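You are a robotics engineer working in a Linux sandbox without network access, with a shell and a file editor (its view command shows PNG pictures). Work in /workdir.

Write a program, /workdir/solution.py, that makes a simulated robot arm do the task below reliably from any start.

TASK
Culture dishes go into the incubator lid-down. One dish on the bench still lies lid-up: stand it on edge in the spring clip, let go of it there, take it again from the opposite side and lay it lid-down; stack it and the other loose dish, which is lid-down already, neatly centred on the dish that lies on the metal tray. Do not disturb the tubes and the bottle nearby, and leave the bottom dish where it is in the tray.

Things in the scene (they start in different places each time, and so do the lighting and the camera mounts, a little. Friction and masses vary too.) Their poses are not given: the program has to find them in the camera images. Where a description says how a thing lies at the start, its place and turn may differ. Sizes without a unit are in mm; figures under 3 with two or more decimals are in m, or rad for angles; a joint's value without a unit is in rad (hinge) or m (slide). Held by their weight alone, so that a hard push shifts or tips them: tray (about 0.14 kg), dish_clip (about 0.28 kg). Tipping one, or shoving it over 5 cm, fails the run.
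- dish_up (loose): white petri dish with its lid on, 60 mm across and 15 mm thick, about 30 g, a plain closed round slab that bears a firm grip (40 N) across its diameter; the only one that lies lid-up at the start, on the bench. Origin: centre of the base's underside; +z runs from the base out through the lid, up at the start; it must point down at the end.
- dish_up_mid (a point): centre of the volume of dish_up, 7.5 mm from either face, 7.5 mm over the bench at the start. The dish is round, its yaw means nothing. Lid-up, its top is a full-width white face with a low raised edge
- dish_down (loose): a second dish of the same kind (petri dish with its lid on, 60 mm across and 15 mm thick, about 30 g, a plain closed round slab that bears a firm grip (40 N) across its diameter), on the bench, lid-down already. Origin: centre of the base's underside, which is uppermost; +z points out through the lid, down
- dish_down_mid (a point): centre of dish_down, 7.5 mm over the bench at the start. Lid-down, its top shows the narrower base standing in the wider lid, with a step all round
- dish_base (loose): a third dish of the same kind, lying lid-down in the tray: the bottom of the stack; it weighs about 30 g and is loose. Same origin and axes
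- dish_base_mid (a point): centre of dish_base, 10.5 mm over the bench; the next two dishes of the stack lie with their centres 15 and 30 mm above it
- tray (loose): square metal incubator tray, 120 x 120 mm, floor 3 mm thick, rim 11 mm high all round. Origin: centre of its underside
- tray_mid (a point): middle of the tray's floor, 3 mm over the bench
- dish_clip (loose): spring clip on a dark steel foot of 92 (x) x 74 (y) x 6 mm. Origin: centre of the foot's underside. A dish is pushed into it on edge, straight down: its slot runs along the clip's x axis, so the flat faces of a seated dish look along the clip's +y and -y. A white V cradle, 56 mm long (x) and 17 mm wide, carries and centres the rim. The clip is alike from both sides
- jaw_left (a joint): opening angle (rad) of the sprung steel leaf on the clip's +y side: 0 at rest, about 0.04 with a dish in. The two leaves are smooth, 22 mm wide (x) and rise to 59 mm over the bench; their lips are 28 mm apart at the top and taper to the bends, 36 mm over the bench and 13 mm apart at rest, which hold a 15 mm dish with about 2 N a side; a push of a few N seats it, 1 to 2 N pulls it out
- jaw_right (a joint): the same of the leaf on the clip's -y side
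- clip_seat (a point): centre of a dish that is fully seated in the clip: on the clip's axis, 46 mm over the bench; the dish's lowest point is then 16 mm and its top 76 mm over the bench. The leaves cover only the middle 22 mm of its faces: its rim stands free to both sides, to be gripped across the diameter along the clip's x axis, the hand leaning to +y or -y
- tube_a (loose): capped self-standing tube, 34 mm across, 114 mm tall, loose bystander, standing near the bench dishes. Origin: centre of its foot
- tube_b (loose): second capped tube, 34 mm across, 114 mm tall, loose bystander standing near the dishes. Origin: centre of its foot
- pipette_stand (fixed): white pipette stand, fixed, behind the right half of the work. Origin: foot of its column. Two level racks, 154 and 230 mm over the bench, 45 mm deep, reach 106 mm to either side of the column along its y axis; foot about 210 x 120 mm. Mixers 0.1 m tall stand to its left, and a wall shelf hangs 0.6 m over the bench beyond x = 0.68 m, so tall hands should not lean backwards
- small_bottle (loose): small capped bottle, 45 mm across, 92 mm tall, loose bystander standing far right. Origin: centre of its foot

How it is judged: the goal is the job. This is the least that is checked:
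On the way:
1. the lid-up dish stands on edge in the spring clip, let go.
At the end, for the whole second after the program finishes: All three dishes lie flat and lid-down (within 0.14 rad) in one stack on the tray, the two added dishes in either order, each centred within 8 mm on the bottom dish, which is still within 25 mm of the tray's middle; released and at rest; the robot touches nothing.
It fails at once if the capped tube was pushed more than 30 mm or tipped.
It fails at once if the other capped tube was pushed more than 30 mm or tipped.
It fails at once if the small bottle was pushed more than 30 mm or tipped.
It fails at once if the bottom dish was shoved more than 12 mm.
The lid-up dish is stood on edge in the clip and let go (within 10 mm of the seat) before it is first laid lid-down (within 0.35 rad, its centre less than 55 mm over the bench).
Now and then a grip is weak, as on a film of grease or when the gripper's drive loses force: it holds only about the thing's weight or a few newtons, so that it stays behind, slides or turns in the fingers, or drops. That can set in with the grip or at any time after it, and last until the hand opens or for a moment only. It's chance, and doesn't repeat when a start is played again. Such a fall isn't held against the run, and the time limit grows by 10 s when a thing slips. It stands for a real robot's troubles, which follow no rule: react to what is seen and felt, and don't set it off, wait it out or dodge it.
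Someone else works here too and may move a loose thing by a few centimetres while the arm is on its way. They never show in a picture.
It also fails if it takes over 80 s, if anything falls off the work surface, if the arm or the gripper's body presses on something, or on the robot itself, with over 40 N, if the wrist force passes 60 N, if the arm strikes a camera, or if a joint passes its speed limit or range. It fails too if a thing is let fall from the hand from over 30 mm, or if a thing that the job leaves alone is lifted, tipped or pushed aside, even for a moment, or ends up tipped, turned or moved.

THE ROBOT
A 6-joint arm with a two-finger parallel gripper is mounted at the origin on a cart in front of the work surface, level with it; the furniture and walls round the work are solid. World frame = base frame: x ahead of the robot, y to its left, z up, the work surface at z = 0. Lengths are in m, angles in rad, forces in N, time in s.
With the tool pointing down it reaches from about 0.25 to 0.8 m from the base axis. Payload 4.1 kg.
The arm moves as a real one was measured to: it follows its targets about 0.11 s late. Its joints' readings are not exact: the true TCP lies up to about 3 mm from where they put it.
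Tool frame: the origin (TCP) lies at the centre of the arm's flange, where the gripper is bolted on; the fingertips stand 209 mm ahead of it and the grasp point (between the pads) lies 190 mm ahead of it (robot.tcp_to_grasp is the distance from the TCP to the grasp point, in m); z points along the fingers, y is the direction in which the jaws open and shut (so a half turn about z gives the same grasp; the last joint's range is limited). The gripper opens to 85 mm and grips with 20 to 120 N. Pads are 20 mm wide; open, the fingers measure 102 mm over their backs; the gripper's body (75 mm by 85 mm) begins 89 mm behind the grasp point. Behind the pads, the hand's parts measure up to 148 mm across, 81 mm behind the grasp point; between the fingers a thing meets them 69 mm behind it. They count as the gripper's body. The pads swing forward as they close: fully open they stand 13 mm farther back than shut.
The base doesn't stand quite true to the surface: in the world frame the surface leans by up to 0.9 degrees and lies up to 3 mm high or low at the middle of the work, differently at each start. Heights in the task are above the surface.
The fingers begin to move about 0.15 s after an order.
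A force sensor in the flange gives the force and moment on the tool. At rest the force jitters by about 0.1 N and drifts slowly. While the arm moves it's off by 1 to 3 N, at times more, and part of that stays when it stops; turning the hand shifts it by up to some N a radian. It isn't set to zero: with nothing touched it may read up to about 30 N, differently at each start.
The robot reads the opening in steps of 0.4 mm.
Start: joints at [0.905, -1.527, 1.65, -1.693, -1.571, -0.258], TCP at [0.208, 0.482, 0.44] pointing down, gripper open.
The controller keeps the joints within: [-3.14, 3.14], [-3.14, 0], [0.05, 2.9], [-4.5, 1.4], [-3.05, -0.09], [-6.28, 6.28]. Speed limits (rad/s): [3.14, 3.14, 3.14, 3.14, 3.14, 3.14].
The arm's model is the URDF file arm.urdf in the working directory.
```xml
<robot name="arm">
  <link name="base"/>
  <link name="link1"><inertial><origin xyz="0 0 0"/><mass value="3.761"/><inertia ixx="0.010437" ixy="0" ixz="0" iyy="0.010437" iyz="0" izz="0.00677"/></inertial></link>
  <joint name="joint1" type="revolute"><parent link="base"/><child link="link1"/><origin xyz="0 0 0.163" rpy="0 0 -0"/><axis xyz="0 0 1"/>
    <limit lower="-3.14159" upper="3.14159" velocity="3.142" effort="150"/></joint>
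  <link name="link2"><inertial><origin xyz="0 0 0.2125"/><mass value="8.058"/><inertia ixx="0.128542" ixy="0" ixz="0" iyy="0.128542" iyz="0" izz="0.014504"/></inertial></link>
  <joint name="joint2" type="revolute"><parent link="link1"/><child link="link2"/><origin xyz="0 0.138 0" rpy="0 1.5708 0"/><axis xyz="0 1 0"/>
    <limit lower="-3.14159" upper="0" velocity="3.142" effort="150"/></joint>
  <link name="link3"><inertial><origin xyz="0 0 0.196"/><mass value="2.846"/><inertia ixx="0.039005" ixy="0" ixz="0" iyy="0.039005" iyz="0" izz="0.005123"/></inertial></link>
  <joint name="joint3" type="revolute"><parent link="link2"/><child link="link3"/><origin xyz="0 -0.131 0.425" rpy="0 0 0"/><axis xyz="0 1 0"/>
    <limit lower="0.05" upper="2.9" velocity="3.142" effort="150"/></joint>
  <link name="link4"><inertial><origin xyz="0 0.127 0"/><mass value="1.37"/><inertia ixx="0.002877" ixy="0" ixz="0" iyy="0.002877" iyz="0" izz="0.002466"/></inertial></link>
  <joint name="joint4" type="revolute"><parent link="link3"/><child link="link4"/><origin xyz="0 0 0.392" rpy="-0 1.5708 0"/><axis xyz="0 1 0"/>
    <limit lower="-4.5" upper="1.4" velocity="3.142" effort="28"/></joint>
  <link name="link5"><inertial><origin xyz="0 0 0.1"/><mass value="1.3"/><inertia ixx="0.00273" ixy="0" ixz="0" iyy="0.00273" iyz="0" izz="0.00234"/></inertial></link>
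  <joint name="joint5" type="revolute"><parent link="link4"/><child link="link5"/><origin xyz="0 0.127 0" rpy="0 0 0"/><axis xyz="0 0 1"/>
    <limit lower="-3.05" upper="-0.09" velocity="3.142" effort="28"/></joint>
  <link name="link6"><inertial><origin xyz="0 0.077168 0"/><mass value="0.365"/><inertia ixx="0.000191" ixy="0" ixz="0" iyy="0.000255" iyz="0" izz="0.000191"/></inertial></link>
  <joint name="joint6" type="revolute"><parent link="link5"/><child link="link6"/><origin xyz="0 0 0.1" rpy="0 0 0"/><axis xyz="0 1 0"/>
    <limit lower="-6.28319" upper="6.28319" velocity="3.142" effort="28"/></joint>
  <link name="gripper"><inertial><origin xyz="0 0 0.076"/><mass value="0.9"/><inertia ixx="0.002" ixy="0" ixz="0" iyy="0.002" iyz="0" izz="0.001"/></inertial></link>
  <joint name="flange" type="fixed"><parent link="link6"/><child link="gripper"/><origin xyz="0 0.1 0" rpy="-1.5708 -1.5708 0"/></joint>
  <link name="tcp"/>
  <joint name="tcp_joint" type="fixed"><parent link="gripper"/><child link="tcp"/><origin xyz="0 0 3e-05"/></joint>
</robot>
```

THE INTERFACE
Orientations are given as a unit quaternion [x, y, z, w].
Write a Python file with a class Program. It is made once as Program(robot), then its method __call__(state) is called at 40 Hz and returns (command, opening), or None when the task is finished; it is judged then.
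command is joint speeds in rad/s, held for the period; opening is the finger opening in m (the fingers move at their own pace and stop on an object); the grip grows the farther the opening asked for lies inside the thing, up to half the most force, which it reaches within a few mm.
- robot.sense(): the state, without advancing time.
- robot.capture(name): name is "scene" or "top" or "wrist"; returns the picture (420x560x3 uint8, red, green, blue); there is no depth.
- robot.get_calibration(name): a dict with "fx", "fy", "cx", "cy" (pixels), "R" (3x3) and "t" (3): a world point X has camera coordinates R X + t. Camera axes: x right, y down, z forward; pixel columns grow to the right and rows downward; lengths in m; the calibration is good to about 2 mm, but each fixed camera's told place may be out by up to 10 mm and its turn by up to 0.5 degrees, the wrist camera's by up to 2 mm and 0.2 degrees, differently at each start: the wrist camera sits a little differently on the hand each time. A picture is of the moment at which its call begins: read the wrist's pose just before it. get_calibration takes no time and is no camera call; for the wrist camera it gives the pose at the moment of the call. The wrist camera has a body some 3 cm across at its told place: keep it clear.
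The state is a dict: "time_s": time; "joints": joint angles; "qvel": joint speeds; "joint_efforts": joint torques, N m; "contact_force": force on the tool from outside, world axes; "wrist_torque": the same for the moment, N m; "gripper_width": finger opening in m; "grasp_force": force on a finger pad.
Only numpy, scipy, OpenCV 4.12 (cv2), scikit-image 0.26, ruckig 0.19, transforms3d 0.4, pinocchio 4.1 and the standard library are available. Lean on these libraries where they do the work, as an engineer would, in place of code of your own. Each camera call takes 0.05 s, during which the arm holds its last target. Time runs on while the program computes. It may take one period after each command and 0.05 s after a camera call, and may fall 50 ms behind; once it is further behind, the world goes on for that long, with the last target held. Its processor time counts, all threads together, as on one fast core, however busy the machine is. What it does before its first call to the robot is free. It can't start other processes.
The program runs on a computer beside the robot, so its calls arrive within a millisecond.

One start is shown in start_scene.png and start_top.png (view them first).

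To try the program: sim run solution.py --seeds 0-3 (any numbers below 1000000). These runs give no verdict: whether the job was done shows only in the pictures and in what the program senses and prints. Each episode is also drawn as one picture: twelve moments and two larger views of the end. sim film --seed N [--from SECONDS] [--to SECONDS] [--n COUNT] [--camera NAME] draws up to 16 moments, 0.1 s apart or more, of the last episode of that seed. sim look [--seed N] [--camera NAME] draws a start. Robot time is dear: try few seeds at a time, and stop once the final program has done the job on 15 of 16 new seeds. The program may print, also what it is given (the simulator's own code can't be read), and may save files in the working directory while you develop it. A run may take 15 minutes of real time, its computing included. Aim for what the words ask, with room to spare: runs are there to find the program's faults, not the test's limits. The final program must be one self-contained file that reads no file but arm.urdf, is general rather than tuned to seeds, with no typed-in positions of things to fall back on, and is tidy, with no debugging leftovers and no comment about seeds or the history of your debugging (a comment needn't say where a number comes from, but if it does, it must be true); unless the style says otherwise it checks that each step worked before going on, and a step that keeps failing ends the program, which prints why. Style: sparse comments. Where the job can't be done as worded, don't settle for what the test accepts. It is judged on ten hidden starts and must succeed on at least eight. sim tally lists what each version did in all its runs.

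View /workdir/start_scene.png

View /workdir/start_top.png

```bash
cd /workdir; ls -la; sim --help; sim run --help; sim look --help; sim film --help; nproc; python -V
```

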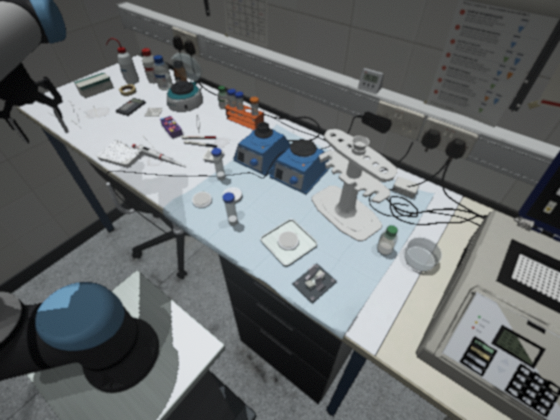

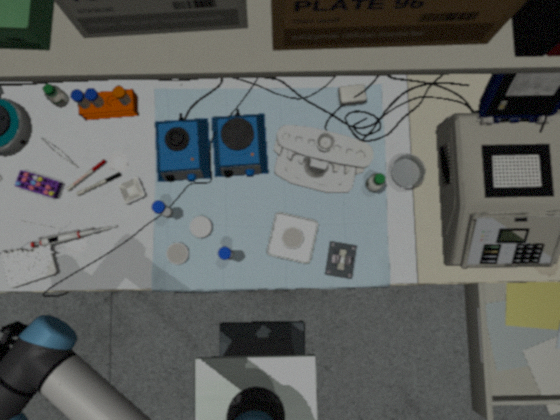

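```text
total 740
drwxr-xr-x  3 agent agent   4096 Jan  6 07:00 .
drwxr-xr-x 23 root  root    4096 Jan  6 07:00 ..
-rw-r--r--  1 agent agent   2852 Jan  1  1970 arm.urdf
drwxr-xr-x  2 agent agent   4096 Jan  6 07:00 pics
-rw-r--r--  1 agent agent 349870 Jan  1  1970 start_scene.png
-rw-r--r--  1 agent agent 387327 Jan  1  1970 start_top.png
usage: sim [-h] {run,look,film,tally} ...

positional arguments:
  {run,look,film,tally}

options:
  -h, --help            show this help message and exit
usage: sim run [-h] [--seeds SEEDS] [--film] program

positional arguments:
  program

options:
  -h, --help     show this help message and exit
  --seeds SEEDS
  --film
usage: sim look [-h] [--seed SEED] [--camera CAMERA]

options:
  -h, --help       show this help message and exit
  --seed SEED
  --camera CAMERA
usage: sim film [-h] [--seed SEED] [--from START] [--to STOP] [--n N]
                [--camera CAMERA]

options:
  -h, --help       show this help message and exit
  --seed SEED
  --from START
  --to STOP
  --n N
  --camera CAMERA
4
Python 3.13.15
```

```bash
cd /workdir; for s in 0 1 2 3 4 5; do sim look --seed $s --camera top; done; sim look --seed 0 --camera wrist; ls pics; sim tally
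```

```text
picture: /workdir/pics/look_1.png
picture: /workdir/pics/look_2.png
picture: /workdir/pics/look_3.png
picture: /workdir/pics/look_4.png
picture: /workdir/pics/look_5.png
picture: /workdir/pics/look_6.png
picture: /workdir/pics/look_7.png
look_1.png
look_2.png
look_3.png
look_4.png
look_5.png
look_6.png
look_7.png
no runs yet
```

```bash
cd /workdir; mkdir -p dev; cat > dev/p0.py <<'E'
import numpy as np, pickle
class Program:
    def __init__(s, robot):
        s.r=robot
    def __call__(s, st):
        r=s.r
        print(st, r.tcp_to_grasp, [a for a in dir(r) if not a.startswith('_')])
        for n in ('scene','top','wrist'):
            print(n, r.get_calibration(n))
        return None
E
sim run dev/p0.py --seeds 0; python -c "
import cv2,numpy as np
im=[cv2.imread(f'pics/look_{i}.png') for i in range(1,8)]
print(im[0].shape)
cv2.imwrite('dev/m.png',np.vstack([np.hstack(im[0:3]),np.hstack(im[3:6])]))"
```

View /workdir/dev/m.png

View /workdir/pics/look_7.png

```text
seed 0: ran (1.3 s)
  peaks (forces smoothed over 0.04 s; joint_speed as a share of its limit): {'wrist_N': 0.02, 'joint_speed': 0.0}
  printed:
    {'time_s': 0.0, 'joints': array([ 0.904896, -1.527096,  1.649604, -1.6932  , -1.5708  , -0.258108]), 'qvel': array([ 0.00068307, -0.00026453, -0.00147703, -0.00014531, -0.0008667 ,
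           -0.00012914]), 'joint_efforts': array([-2.52722066e-02, -2.51046520e+01, -2.29473705e+01, -2.53113664e+00,
           -1.61264005e-02,  6.58738099e-03]), 'contact_force': array([  6.98161462,  12.88525621, -21.54877699]), 'wrist_torque': array([ 0.30361219, -0.39511299, -0.13632561]), 'grasp_force': 0.0, 'gripper_width': 0.085306} 0.1897 ['MotionError', 'capture', 'get_calibration', 'sense', 'tcp_to_grasp']
    scene {'fx': 330.19395357186977, 'fy': 330.19395357186977, 'cx': 283.89565624101164, 'cy': 207.13461973006048, 'R': array([[ 0.57871909, -0.81484289, -0.03339594],
           [-0.62422542, -0.41624259, -0.66112384],
           [ 0.52481125,  0.40345158, -0.74953317]]), 't': array([-0.34786242,  0.32685376,  0.72265487])}
    top {'fx': 507.86229449231644, 'fy': 507.86229449231644, 'cx': 274.8486260472883, 'cy': 213.55387774828, 'R': array([[-1.94991541e-04, -9.99977491e-01, -6.70664097e-03],
           [-9.92689387e-01,  1.00303251e-03, -1.20692894e-01],
           [ 1.20696904e-01,  6.63407722e-03, -9.92667239e-01]]), 't': array([-0.03851219,  0.53918848,  1.31349727])}
    wrist {'fx': 446.41221996638484, 'fy': 446.41221996638484, 'cx': 282.32605390203173, 'cy': 212.37901369597927, 'R': array([[ 9.17474646e-01, -3.97794259e-01,  3.91891346e-05],
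           [-3.86003838e-01, -8.90257344e-01,  2.41749660e-01],
           [-9.61317384e-02, -2.21814311e-01, -9.70338652e-01]]), 't': array([-0.01462903,  0.47799338,  0.55143738])}
1 run
(420, 560, 3)
```

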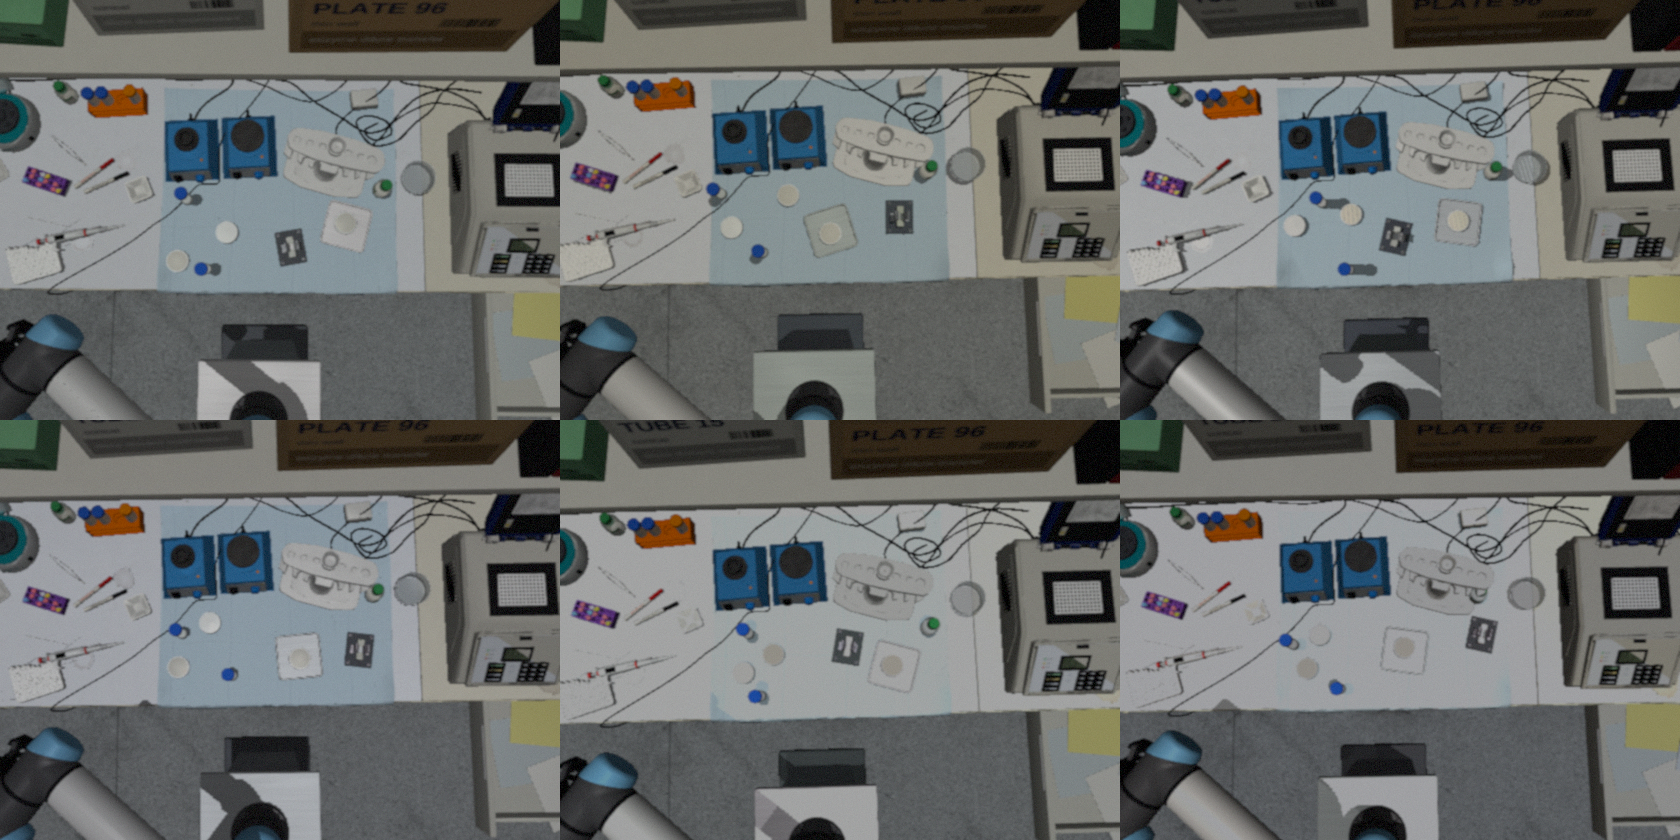

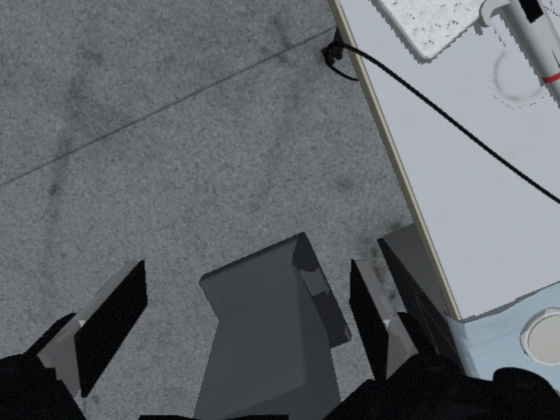

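```bash
cd /workdir; cat > dev/kin.py <<'E'
import numpy as np, pinocchio as pin
np.set_printoptions(precision=4,suppress=True)
m=pin.buildModelFromUrdf('arm.urdf'); d=m.createData(); f=m.getFrameId('tcp')
print(m.nq)
q=np.array([ 0.904896, -1.527096,  1.649604, -1.6932  , -1.5708  , -0.258108])
pin.framesForwardKinematics(m,d,q); T=d.oMf[f].homogeneous; print(T)
R=np.array([[ 9.17474646e-01, -3.97794259e-01,  3.91891346e-05],
           [-3.86003838e-01, -8.90257344e-01,  2.41749660e-01],
           [-9.61317384e-02, -2.21814311e-01, -9.70338652e-01]]);t=np.array([-0.01462903,  0.47799338,  0.55143738])
C=np.eye(4);C[:3,:3]=R.T;C[:3,3]=-R.T@t
print(np.linalg.inv(T)@C)
R=np.array([[-1.94991541e-04, -9.99977491e-01, -6.70664097e-03],
           [-9.92689387e-01,  1.00303251e-03, -1.20692894e-01],
           [ 1.20696904e-01,  6.63407722e-03, -9.92667239e-01]]);t=np.array([-0.03851219,  0.53918848,  1.31349727])
c=-R.T@t;print(c)
for u,v,z in [(160,290,0),(395,290,0),(165,90,0),(395,90,0),(226,232,.015),(177,260,.015),(290,246,0),(345,226,0),(285,135,.23),(380,160,.23),(335,143,.25),(335,198,0),(220,180,0),(383,187,.09),(450,200,0)]:
    r=R.T@np.array([(u-274.8)/507.86,(v-213.5)/507.86,1]); print(u,v,c+r*(z-c[2])/r[2])
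R=np.array([[ 0.57871909, -0.81484289, -0.03339594],
           [-0.62422542, -0.41624259, -0.66112384],
           [ 0.52481125,  0.40345158, -0.74953317]]);t=np.array([-0.34786242,  0.32685376,  0.72265487]);print(-R.T@t)
E
python dev/kin.py
```

```text
6
[[ 0.3966  0.918  -0.0001  0.2082]
 [ 0.918  -0.3966 -0.0001  0.482 ]
 [-0.0001 -0.     -1.      0.4396]
 [ 0.      0.      0.      1.    ]]
[[-0.0013 -0.9704 -0.2416  0.0721]
 [ 1.     -0.0013 -0.0003  0.0154]
 [-0.0001 -0.2416  0.9704  0.0201]
 [ 0.      0.      0.      1.    ]]
[ 0.3767 -0.0478  1.3687]
160 290 [0.3377 0.268  0.    ]
395 290 [ 0.3377 -0.3585  0.    ]
165 90 [0.892 0.269 0.   ]
395 90 [ 0.8903 -0.3744  0.    ]
226 232 [0.4916 0.0918 0.015 ]
177 260 [0.417  0.2214 0.015 ]
290 246 [ 0.4549 -0.0795  0.    ]
345 226 [ 0.5089 -0.2285  0.    ]
285 135 [ 0.6971 -0.0637  0.23  ]
380 160 [ 0.638  -0.2805  0.23  ]
335 143 [ 0.6728 -0.1761  0.25  ]
335 198 [ 0.5855 -0.2025  0.    ]
220 180 [0.6357 0.1115 0.    ]
383 187 [ 0.5999 -0.315   0.09  ]
450 200 [ 0.5796 -0.5147  0.    ]
[ 0.0261 -0.439   0.7461]
```

```bash
cd /workdir; mkdir -p dev/d; cat > dev/p1.py <<'E'
import numpy as np, pickle, pinocchio as pin, time, os
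from scipy.spatial.transform import Rotation as Rot
DT=.025
def hand(yaw,tilt):
    return Rot.from_euler('ZY',[yaw,tilt]).as_matrix()@np.diag([1.,-1,-1])
class Program:
    def __init__(s, robot):
        s.m=pin.buildModelFromUrdf('arm.urdf'); s.d=s.m.createData(); s.f=s.m.getFrameId('tcp')
        s.r=robot; s.g=s.run(); s.data=[]; s.open=.085
    def fk(s,q):
        pin.framesForwardKinematics(s.m,s.d,q); return s.d.oMf[s.f].copy()
    def ik(s,R,p,q):
        q=q.copy(); T=pin.SE3(R,np.array(p)-R[:,2]*.19)
        for i in range(200):
            e=pin.log6(s.fk(q).actInv(T)).vector
            if np.linalg.norm(e)<1e-6: break
            dq=np.linalg.solve(pin.computeFrameJacobian(s.m,s.d,q,s.f),e); q+=dq*min(1,.2/np.abs(dq).max())
        return q
    def go(s,R,p,T):
        q0=s.q.copy(); q1=s.ik(R,p,q0); n=int(T/DT)
        for i in range(1,n+1):
            u=i/n; q=q0+(q1-q0)*u**3*(10-15*u+6*u*u); v=(q-s.q)/DT; s.q=q; yield v
        for i in range(12):
            yield np.zeros(6)
            if i%3==2: print(i,np.round(1000*(s.st['joints']-s.q),2))
    def snap(s,n):
        st=s.r.sense(); c=s.r.get_calibration(n); s.data.append(dict(n=n,st=st,c=c,im=s.r.capture(n),T=s.fk(st['joints']).homogeneous))
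    def run(s):
        s.q=s.st['joints'].copy()
        s.snap('top'); s.snap('scene')
        for y,T in ((.15,1.5),(-.02,.8),(-.18,.8)):
            yield from s.go(hand(0,0),[.45,y,.23],T); s.snap('wrist')
        yield from s.go(hand(0,0),[.47,-.15,.14],1); s.snap('wrist')
        yield from s.go(hand(0,0),[.45,.15,.15],1.2); s.snap('wrist')
        s.open=.06
        yield from s.go(hand(0,0),[.45,.15,.15],.3); s.snap('wrist')
        s.open=0
        yield from s.go(hand(0,0),[.45,.15,.15],.6); s.snap('wrist')
        k=len(os.listdir('dev/d'))
        pickle.dump(s.data,open(f'dev/d/{s.data[0]["c"]["fx"]:.3f}.pkl','wb'))
        print(s.data[0]["c"]["fx"])
    def __call__(s, st):
        s.st=st
        v=next(s.g,None)
        return None if v is None else (v,s.open)
E
sim run dev/p1.py --seeds 0; sim run dev/p1.py --seeds 1-5 | grep -v '\[' ; ls dev/d
```

```text
seed 0: ran (9.97 s)
  peaks (forces smoothed over 0.04 s; joint_speed as a share of its limit): {'wrist_N': 1.74, 'joint_speed': 0.34}
  printed:
    2 [ 1.05  0.21 -0.26  0.08 -0.06 -0.51]
    5 [ 0.19  0.05 -0.08  0.02 -0.01 -0.14]
    8 [ 0.02  0.02 -0.02  0.01 -0.01 -0.04]
    11 [-0.   -0.01 -0.01 -0.    0.   -0.01]
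    2 [ 2.66  0.54 -0.46 -0.08 -0.1   3.56]
    5 [ 0.49  0.13 -0.11 -0.03 -0.04  0.99]
    8 [ 0.06  0.02 -0.03 -0.01 -0.01  0.28]
    11 [-0.    0.01 -0.01  0.01 -0.01  0.09]
    2 [ 2.1  -0.46  0.6   0.03 -0.09  2.92]
    5 [ 0.36 -0.05  0.14  0.01 -0.03  0.81]
    8 [ 0.04  0.01  0.03 -0.01 -0.01  0.22]
    11 [-0.01 -0.    0.    0.    0.01  0.08]
    2 [-0.3  -0.25 -0.65  1.31  0.01 -0.4 ]
    5 [-0.06 -0.02 -0.16  0.36  0.01 -0.11]
    8 [ 0.   -0.01 -0.04  0.1  -0.01 -0.01]
    11 [ 0.    0.   -0.02  0.03  0.01 -0.01]
    2 [-1.45  0.03 -0.07 -0.08  0.08 -2.13]
    5 [-0.24 -0.03 -0.02 -0.02  0.   -0.58]
    8 [-0.01 -0.02  0.   -0.01  0.   -0.15]
    11 [ 0.01 -0.02 -0.01 -0.01  0.   -0.04]
    2 [-0.    0.01  0.    0.    0.    0.02]
    5 [-0.   -0.    0.    0.   -0.01  0.01]
    8 [ 0.01 -0.02  0.    0.    0.    0.01]
    11 [ 0.01 -0.   -0.01 -0.01  0.    0.01]
    2 [-0.   -0.   -0.01  0.    0.    0.01]
    5 [-0.   -0.   -0.01 -0.01 -0.01  0.01]
    8 [ 0.01 -0.   -0.01  0.    0.    0.01]
    11 [-0.   -0.   -0.01 -0.01  0.    0.01]
    507.86229449231644
seed 0 drawn, picture: /workdir/pics/film_2_0.png
1 run
seed 1: ran (9.97 s)
  peaks (forces smoothed over 0.04 s; joint_speed as a share of its limit): {'wrist_N': 1.74, 'joint_speed': 0.34}
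  printed:
    507.86229449231644
seed 2: ran (9.97 s)
  printed:
    507.86229449231644
seed 3: ran (9.97 s)
  printed:
    507.86229449231644
seed 4: ran (9.97 s)
  peaks (forces smoothed over 0.04 s; joint_speed as a share of its limit): {'wrist_N': 1.74, 'joint_speed': 0.34}
  printed:
    507.86229449231644
seed 5: ran (9.97 s)
  peaks (forces smoothed over 0.04 s; joint_speed as a share of its limit): {'wrist_N': 1.73, 'joint_speed': 0.34}
  printed:
    507.86229449231644
seed 1 drawn, picture: /workdir/pics/film_7_1.png
seed 2 drawn, picture: /workdir/pics/film_7_2.png
seed 3 drawn, picture: /workdir/pics/film_7_3.png
seed 4 drawn, picture: /workdir/pics/film_7_4.png
seed 5 drawn, picture: /workdir/pics/film_7_5.png
5 run
507.862.pkl
```

```bash
cd /workdir; cat > dev/show.py <<'E'
import pickle,sys,cv2,numpy as np
D=pickle.load(open(sys.argv[1],'rb'))
ims=[d['im'][...,::-1] for d in D]
while len(ims)%3: ims.append(ims[0]*0)
cv2.imwrite('dev/m.png',np.vstack([np.hstack(ims[i:i+3]) for i in range(0,len(ims),3)]))
E
python dev/show.py dev/d/507.862.pkl
```

View /workdir/dev/m.png

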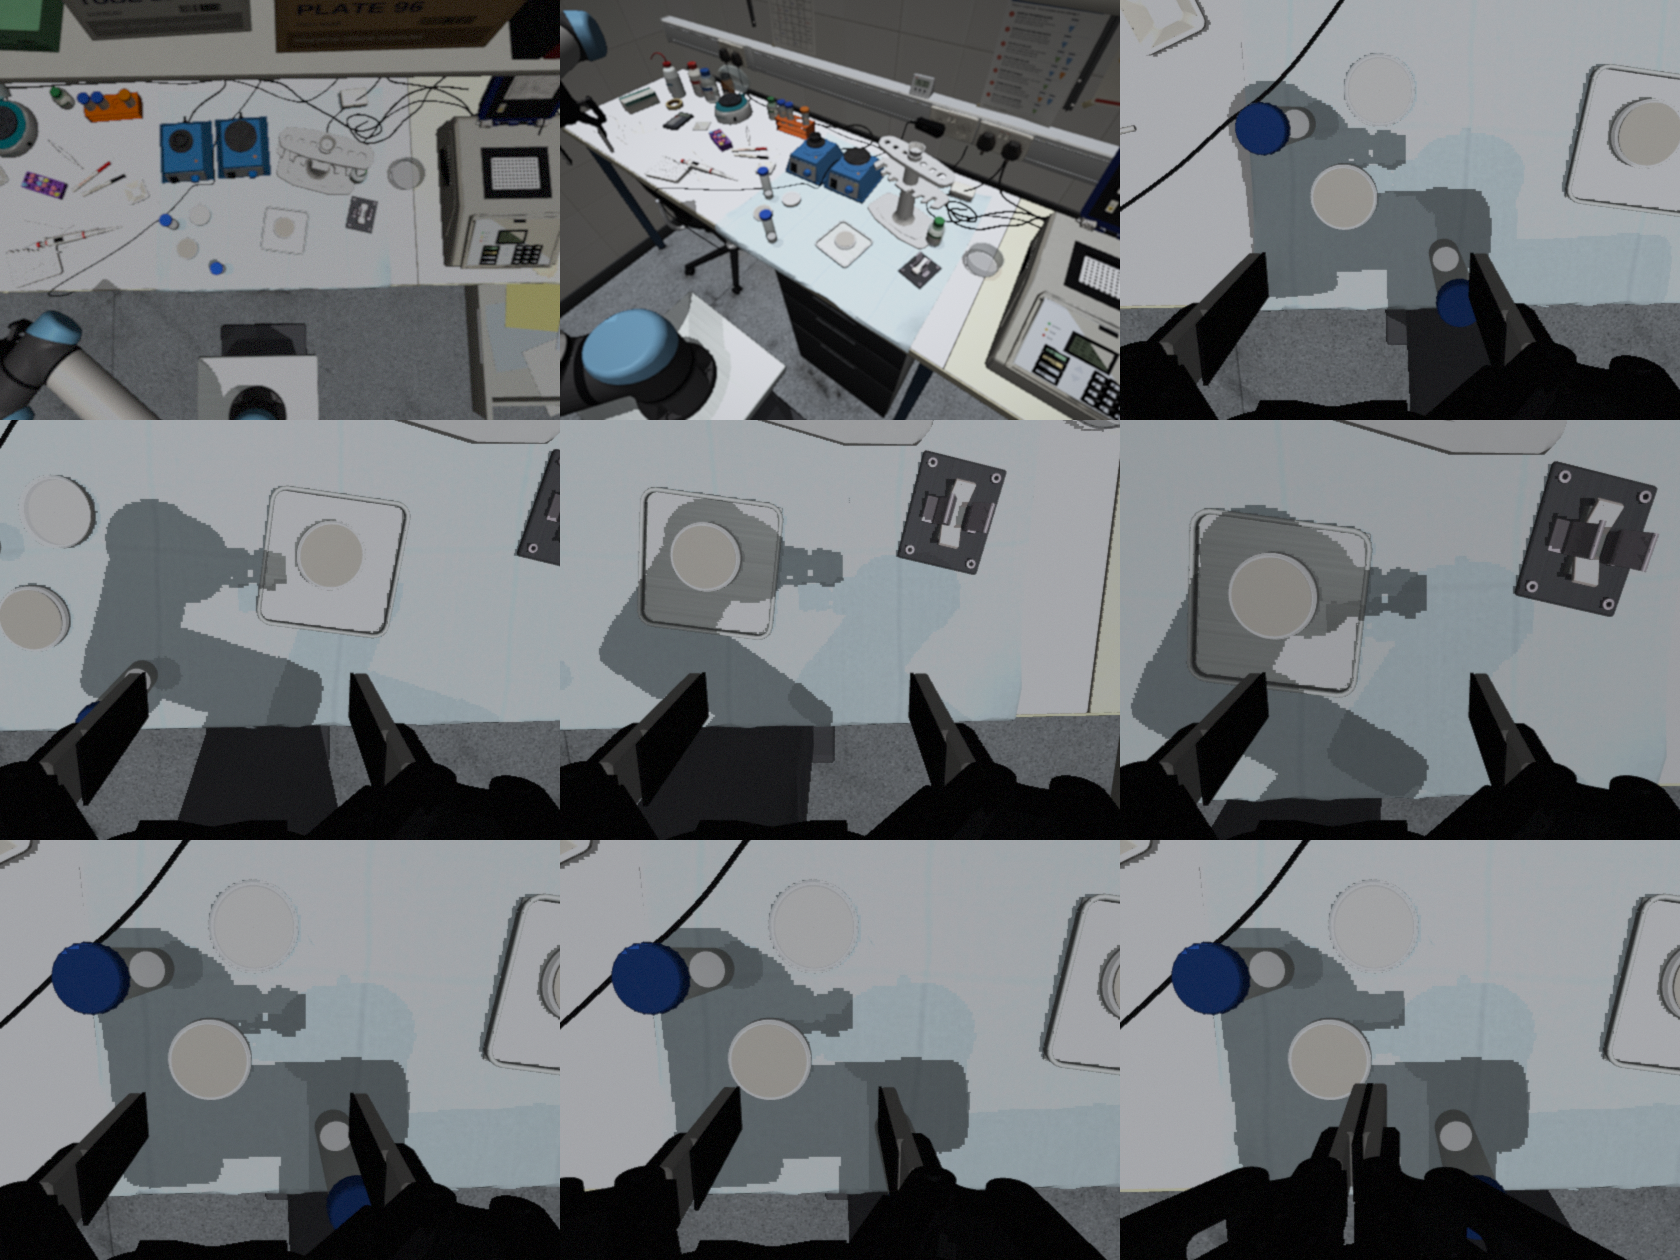

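```bash
cd /workdir; mv dev/d/507.862.pkl dev/d/s5.pkl; sed -i "s|dev/d/{s.data\[0\]\[\"c\"\]\[\"fx\"\]:.3f}.pkl|dev/d/last.pkl|" dev/p1.py; for s in 0 1 2 4; do sim run dev/p1.py --seeds $s >/dev/null; mv dev/d/last.pkl dev/d/s$s.pkl; done
python - <<'E'
import pickle,cv2,numpy as np
rows=[]
for s in (0,1,2,4):
    D=pickle.load(open(f'dev/d/s{s}.pkl','rb'))
    rows.append(np.hstack([D[i]['im'][...,::-1] for i in (2,4,6)]))
    c=D[2]['c'];C=np.eye(4);C[:3,:3]=c['R'].T;C[:3,3]=-c['R'].T@c['t'];print((np.linalg.inv(D[2]['T'])@C).round(4)[:3], c['fx'],c['cx'],c['cy'])
cv2.imwrite('dev/m.png',np.vstack(rows))
D=pickle.load(open(f'dev/d/s5.pkl','rb'))
a=D[6]['im'][20:280,150:330,::-1]; b=D[5]['im'][20:280,380:560,::-1];c=D[5]['im'][50:310,60:240,::-1]
x=np.hstack([a,b,c]); x=np.clip(x*1.45,0,255).astype('uint8')
cv2.imwrite('dev/z.png',cv2.resize(x,None,fx=3.4,fy=3.4,interpolation=cv2.INTER_CUBIC))
print(D[6]['im'][87,200:310:2].T)
E
```

View /workdir/dev/m.png

View /workdir/dev/z.png

```text
[[-1.300e-03 -9.704e-01 -2.417e-01  7.210e-02]
 [ 1.000e+00 -1.300e-03 -3.000e-04  1.540e-02]
 [-1.000e-04 -2.417e-01  9.704e-01  2.010e-02]] 446.41221996638484 282.32605390203173 212.37901369597927
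[[-1.300e-03 -9.704e-01 -2.417e-01  7.210e-02]
 [ 1.000e+00 -1.300e-03 -3.000e-04  1.540e-02]
 [-0.000e+00 -2.417e-01  9.704e-01  2.010e-02]] 446.41221996638484 282.32605390203173 212.37901369597927
[[-1.300e-03 -9.704e-01 -2.417e-01  7.210e-02]
 [ 1.000e+00 -1.300e-03 -3.000e-04  1.540e-02]
 [-0.000e+00 -2.417e-01  9.704e-01  2.010e-02]] 446.41221996638484 282.32605390203173 212.37901369597927
[[-1.300e-03 -9.704e-01 -2.417e-01  7.210e-02]
 [ 1.000e+00 -1.300e-03 -3.000e-04  1.540e-02]
 [-1.000e-04 -2.417e-01  9.704e-01  2.010e-02]] 446.41221996638484 282.32605390203173 212.37901369597927
[[160 159 158 159 135 149 158 151 157 159 158 158 158 158 160 159 160 158
  158 159 158 158 159 159 158 157 155 157 159 157 159 158 158 158 159 157
  158 157 160 157 158 156 158 158 157 158 155 161 149 149 151 163 160 161
  161]
 [163 164 163 165 140 153 162 153 159 160 160 159 160 159 160 160 159 159
  159 160 159 159 159 160 161 158 157 157 161 157 160 159 159 158 159 158
  159 159 161 158 159 157 159 159 158 159 156 162 152 157 161 165 164 163
  165]
 [168 168 166 169 143 156 165 157 160 160 162 160 160 161 162 162 160 159
  160 161 161 161 161 162 162 161 158 158 162 159 162 159 159 161 161 160
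  160 158 161 160 161 158 161 161 159 160 157 165 155 163 166 170 167 167
  169]]
```

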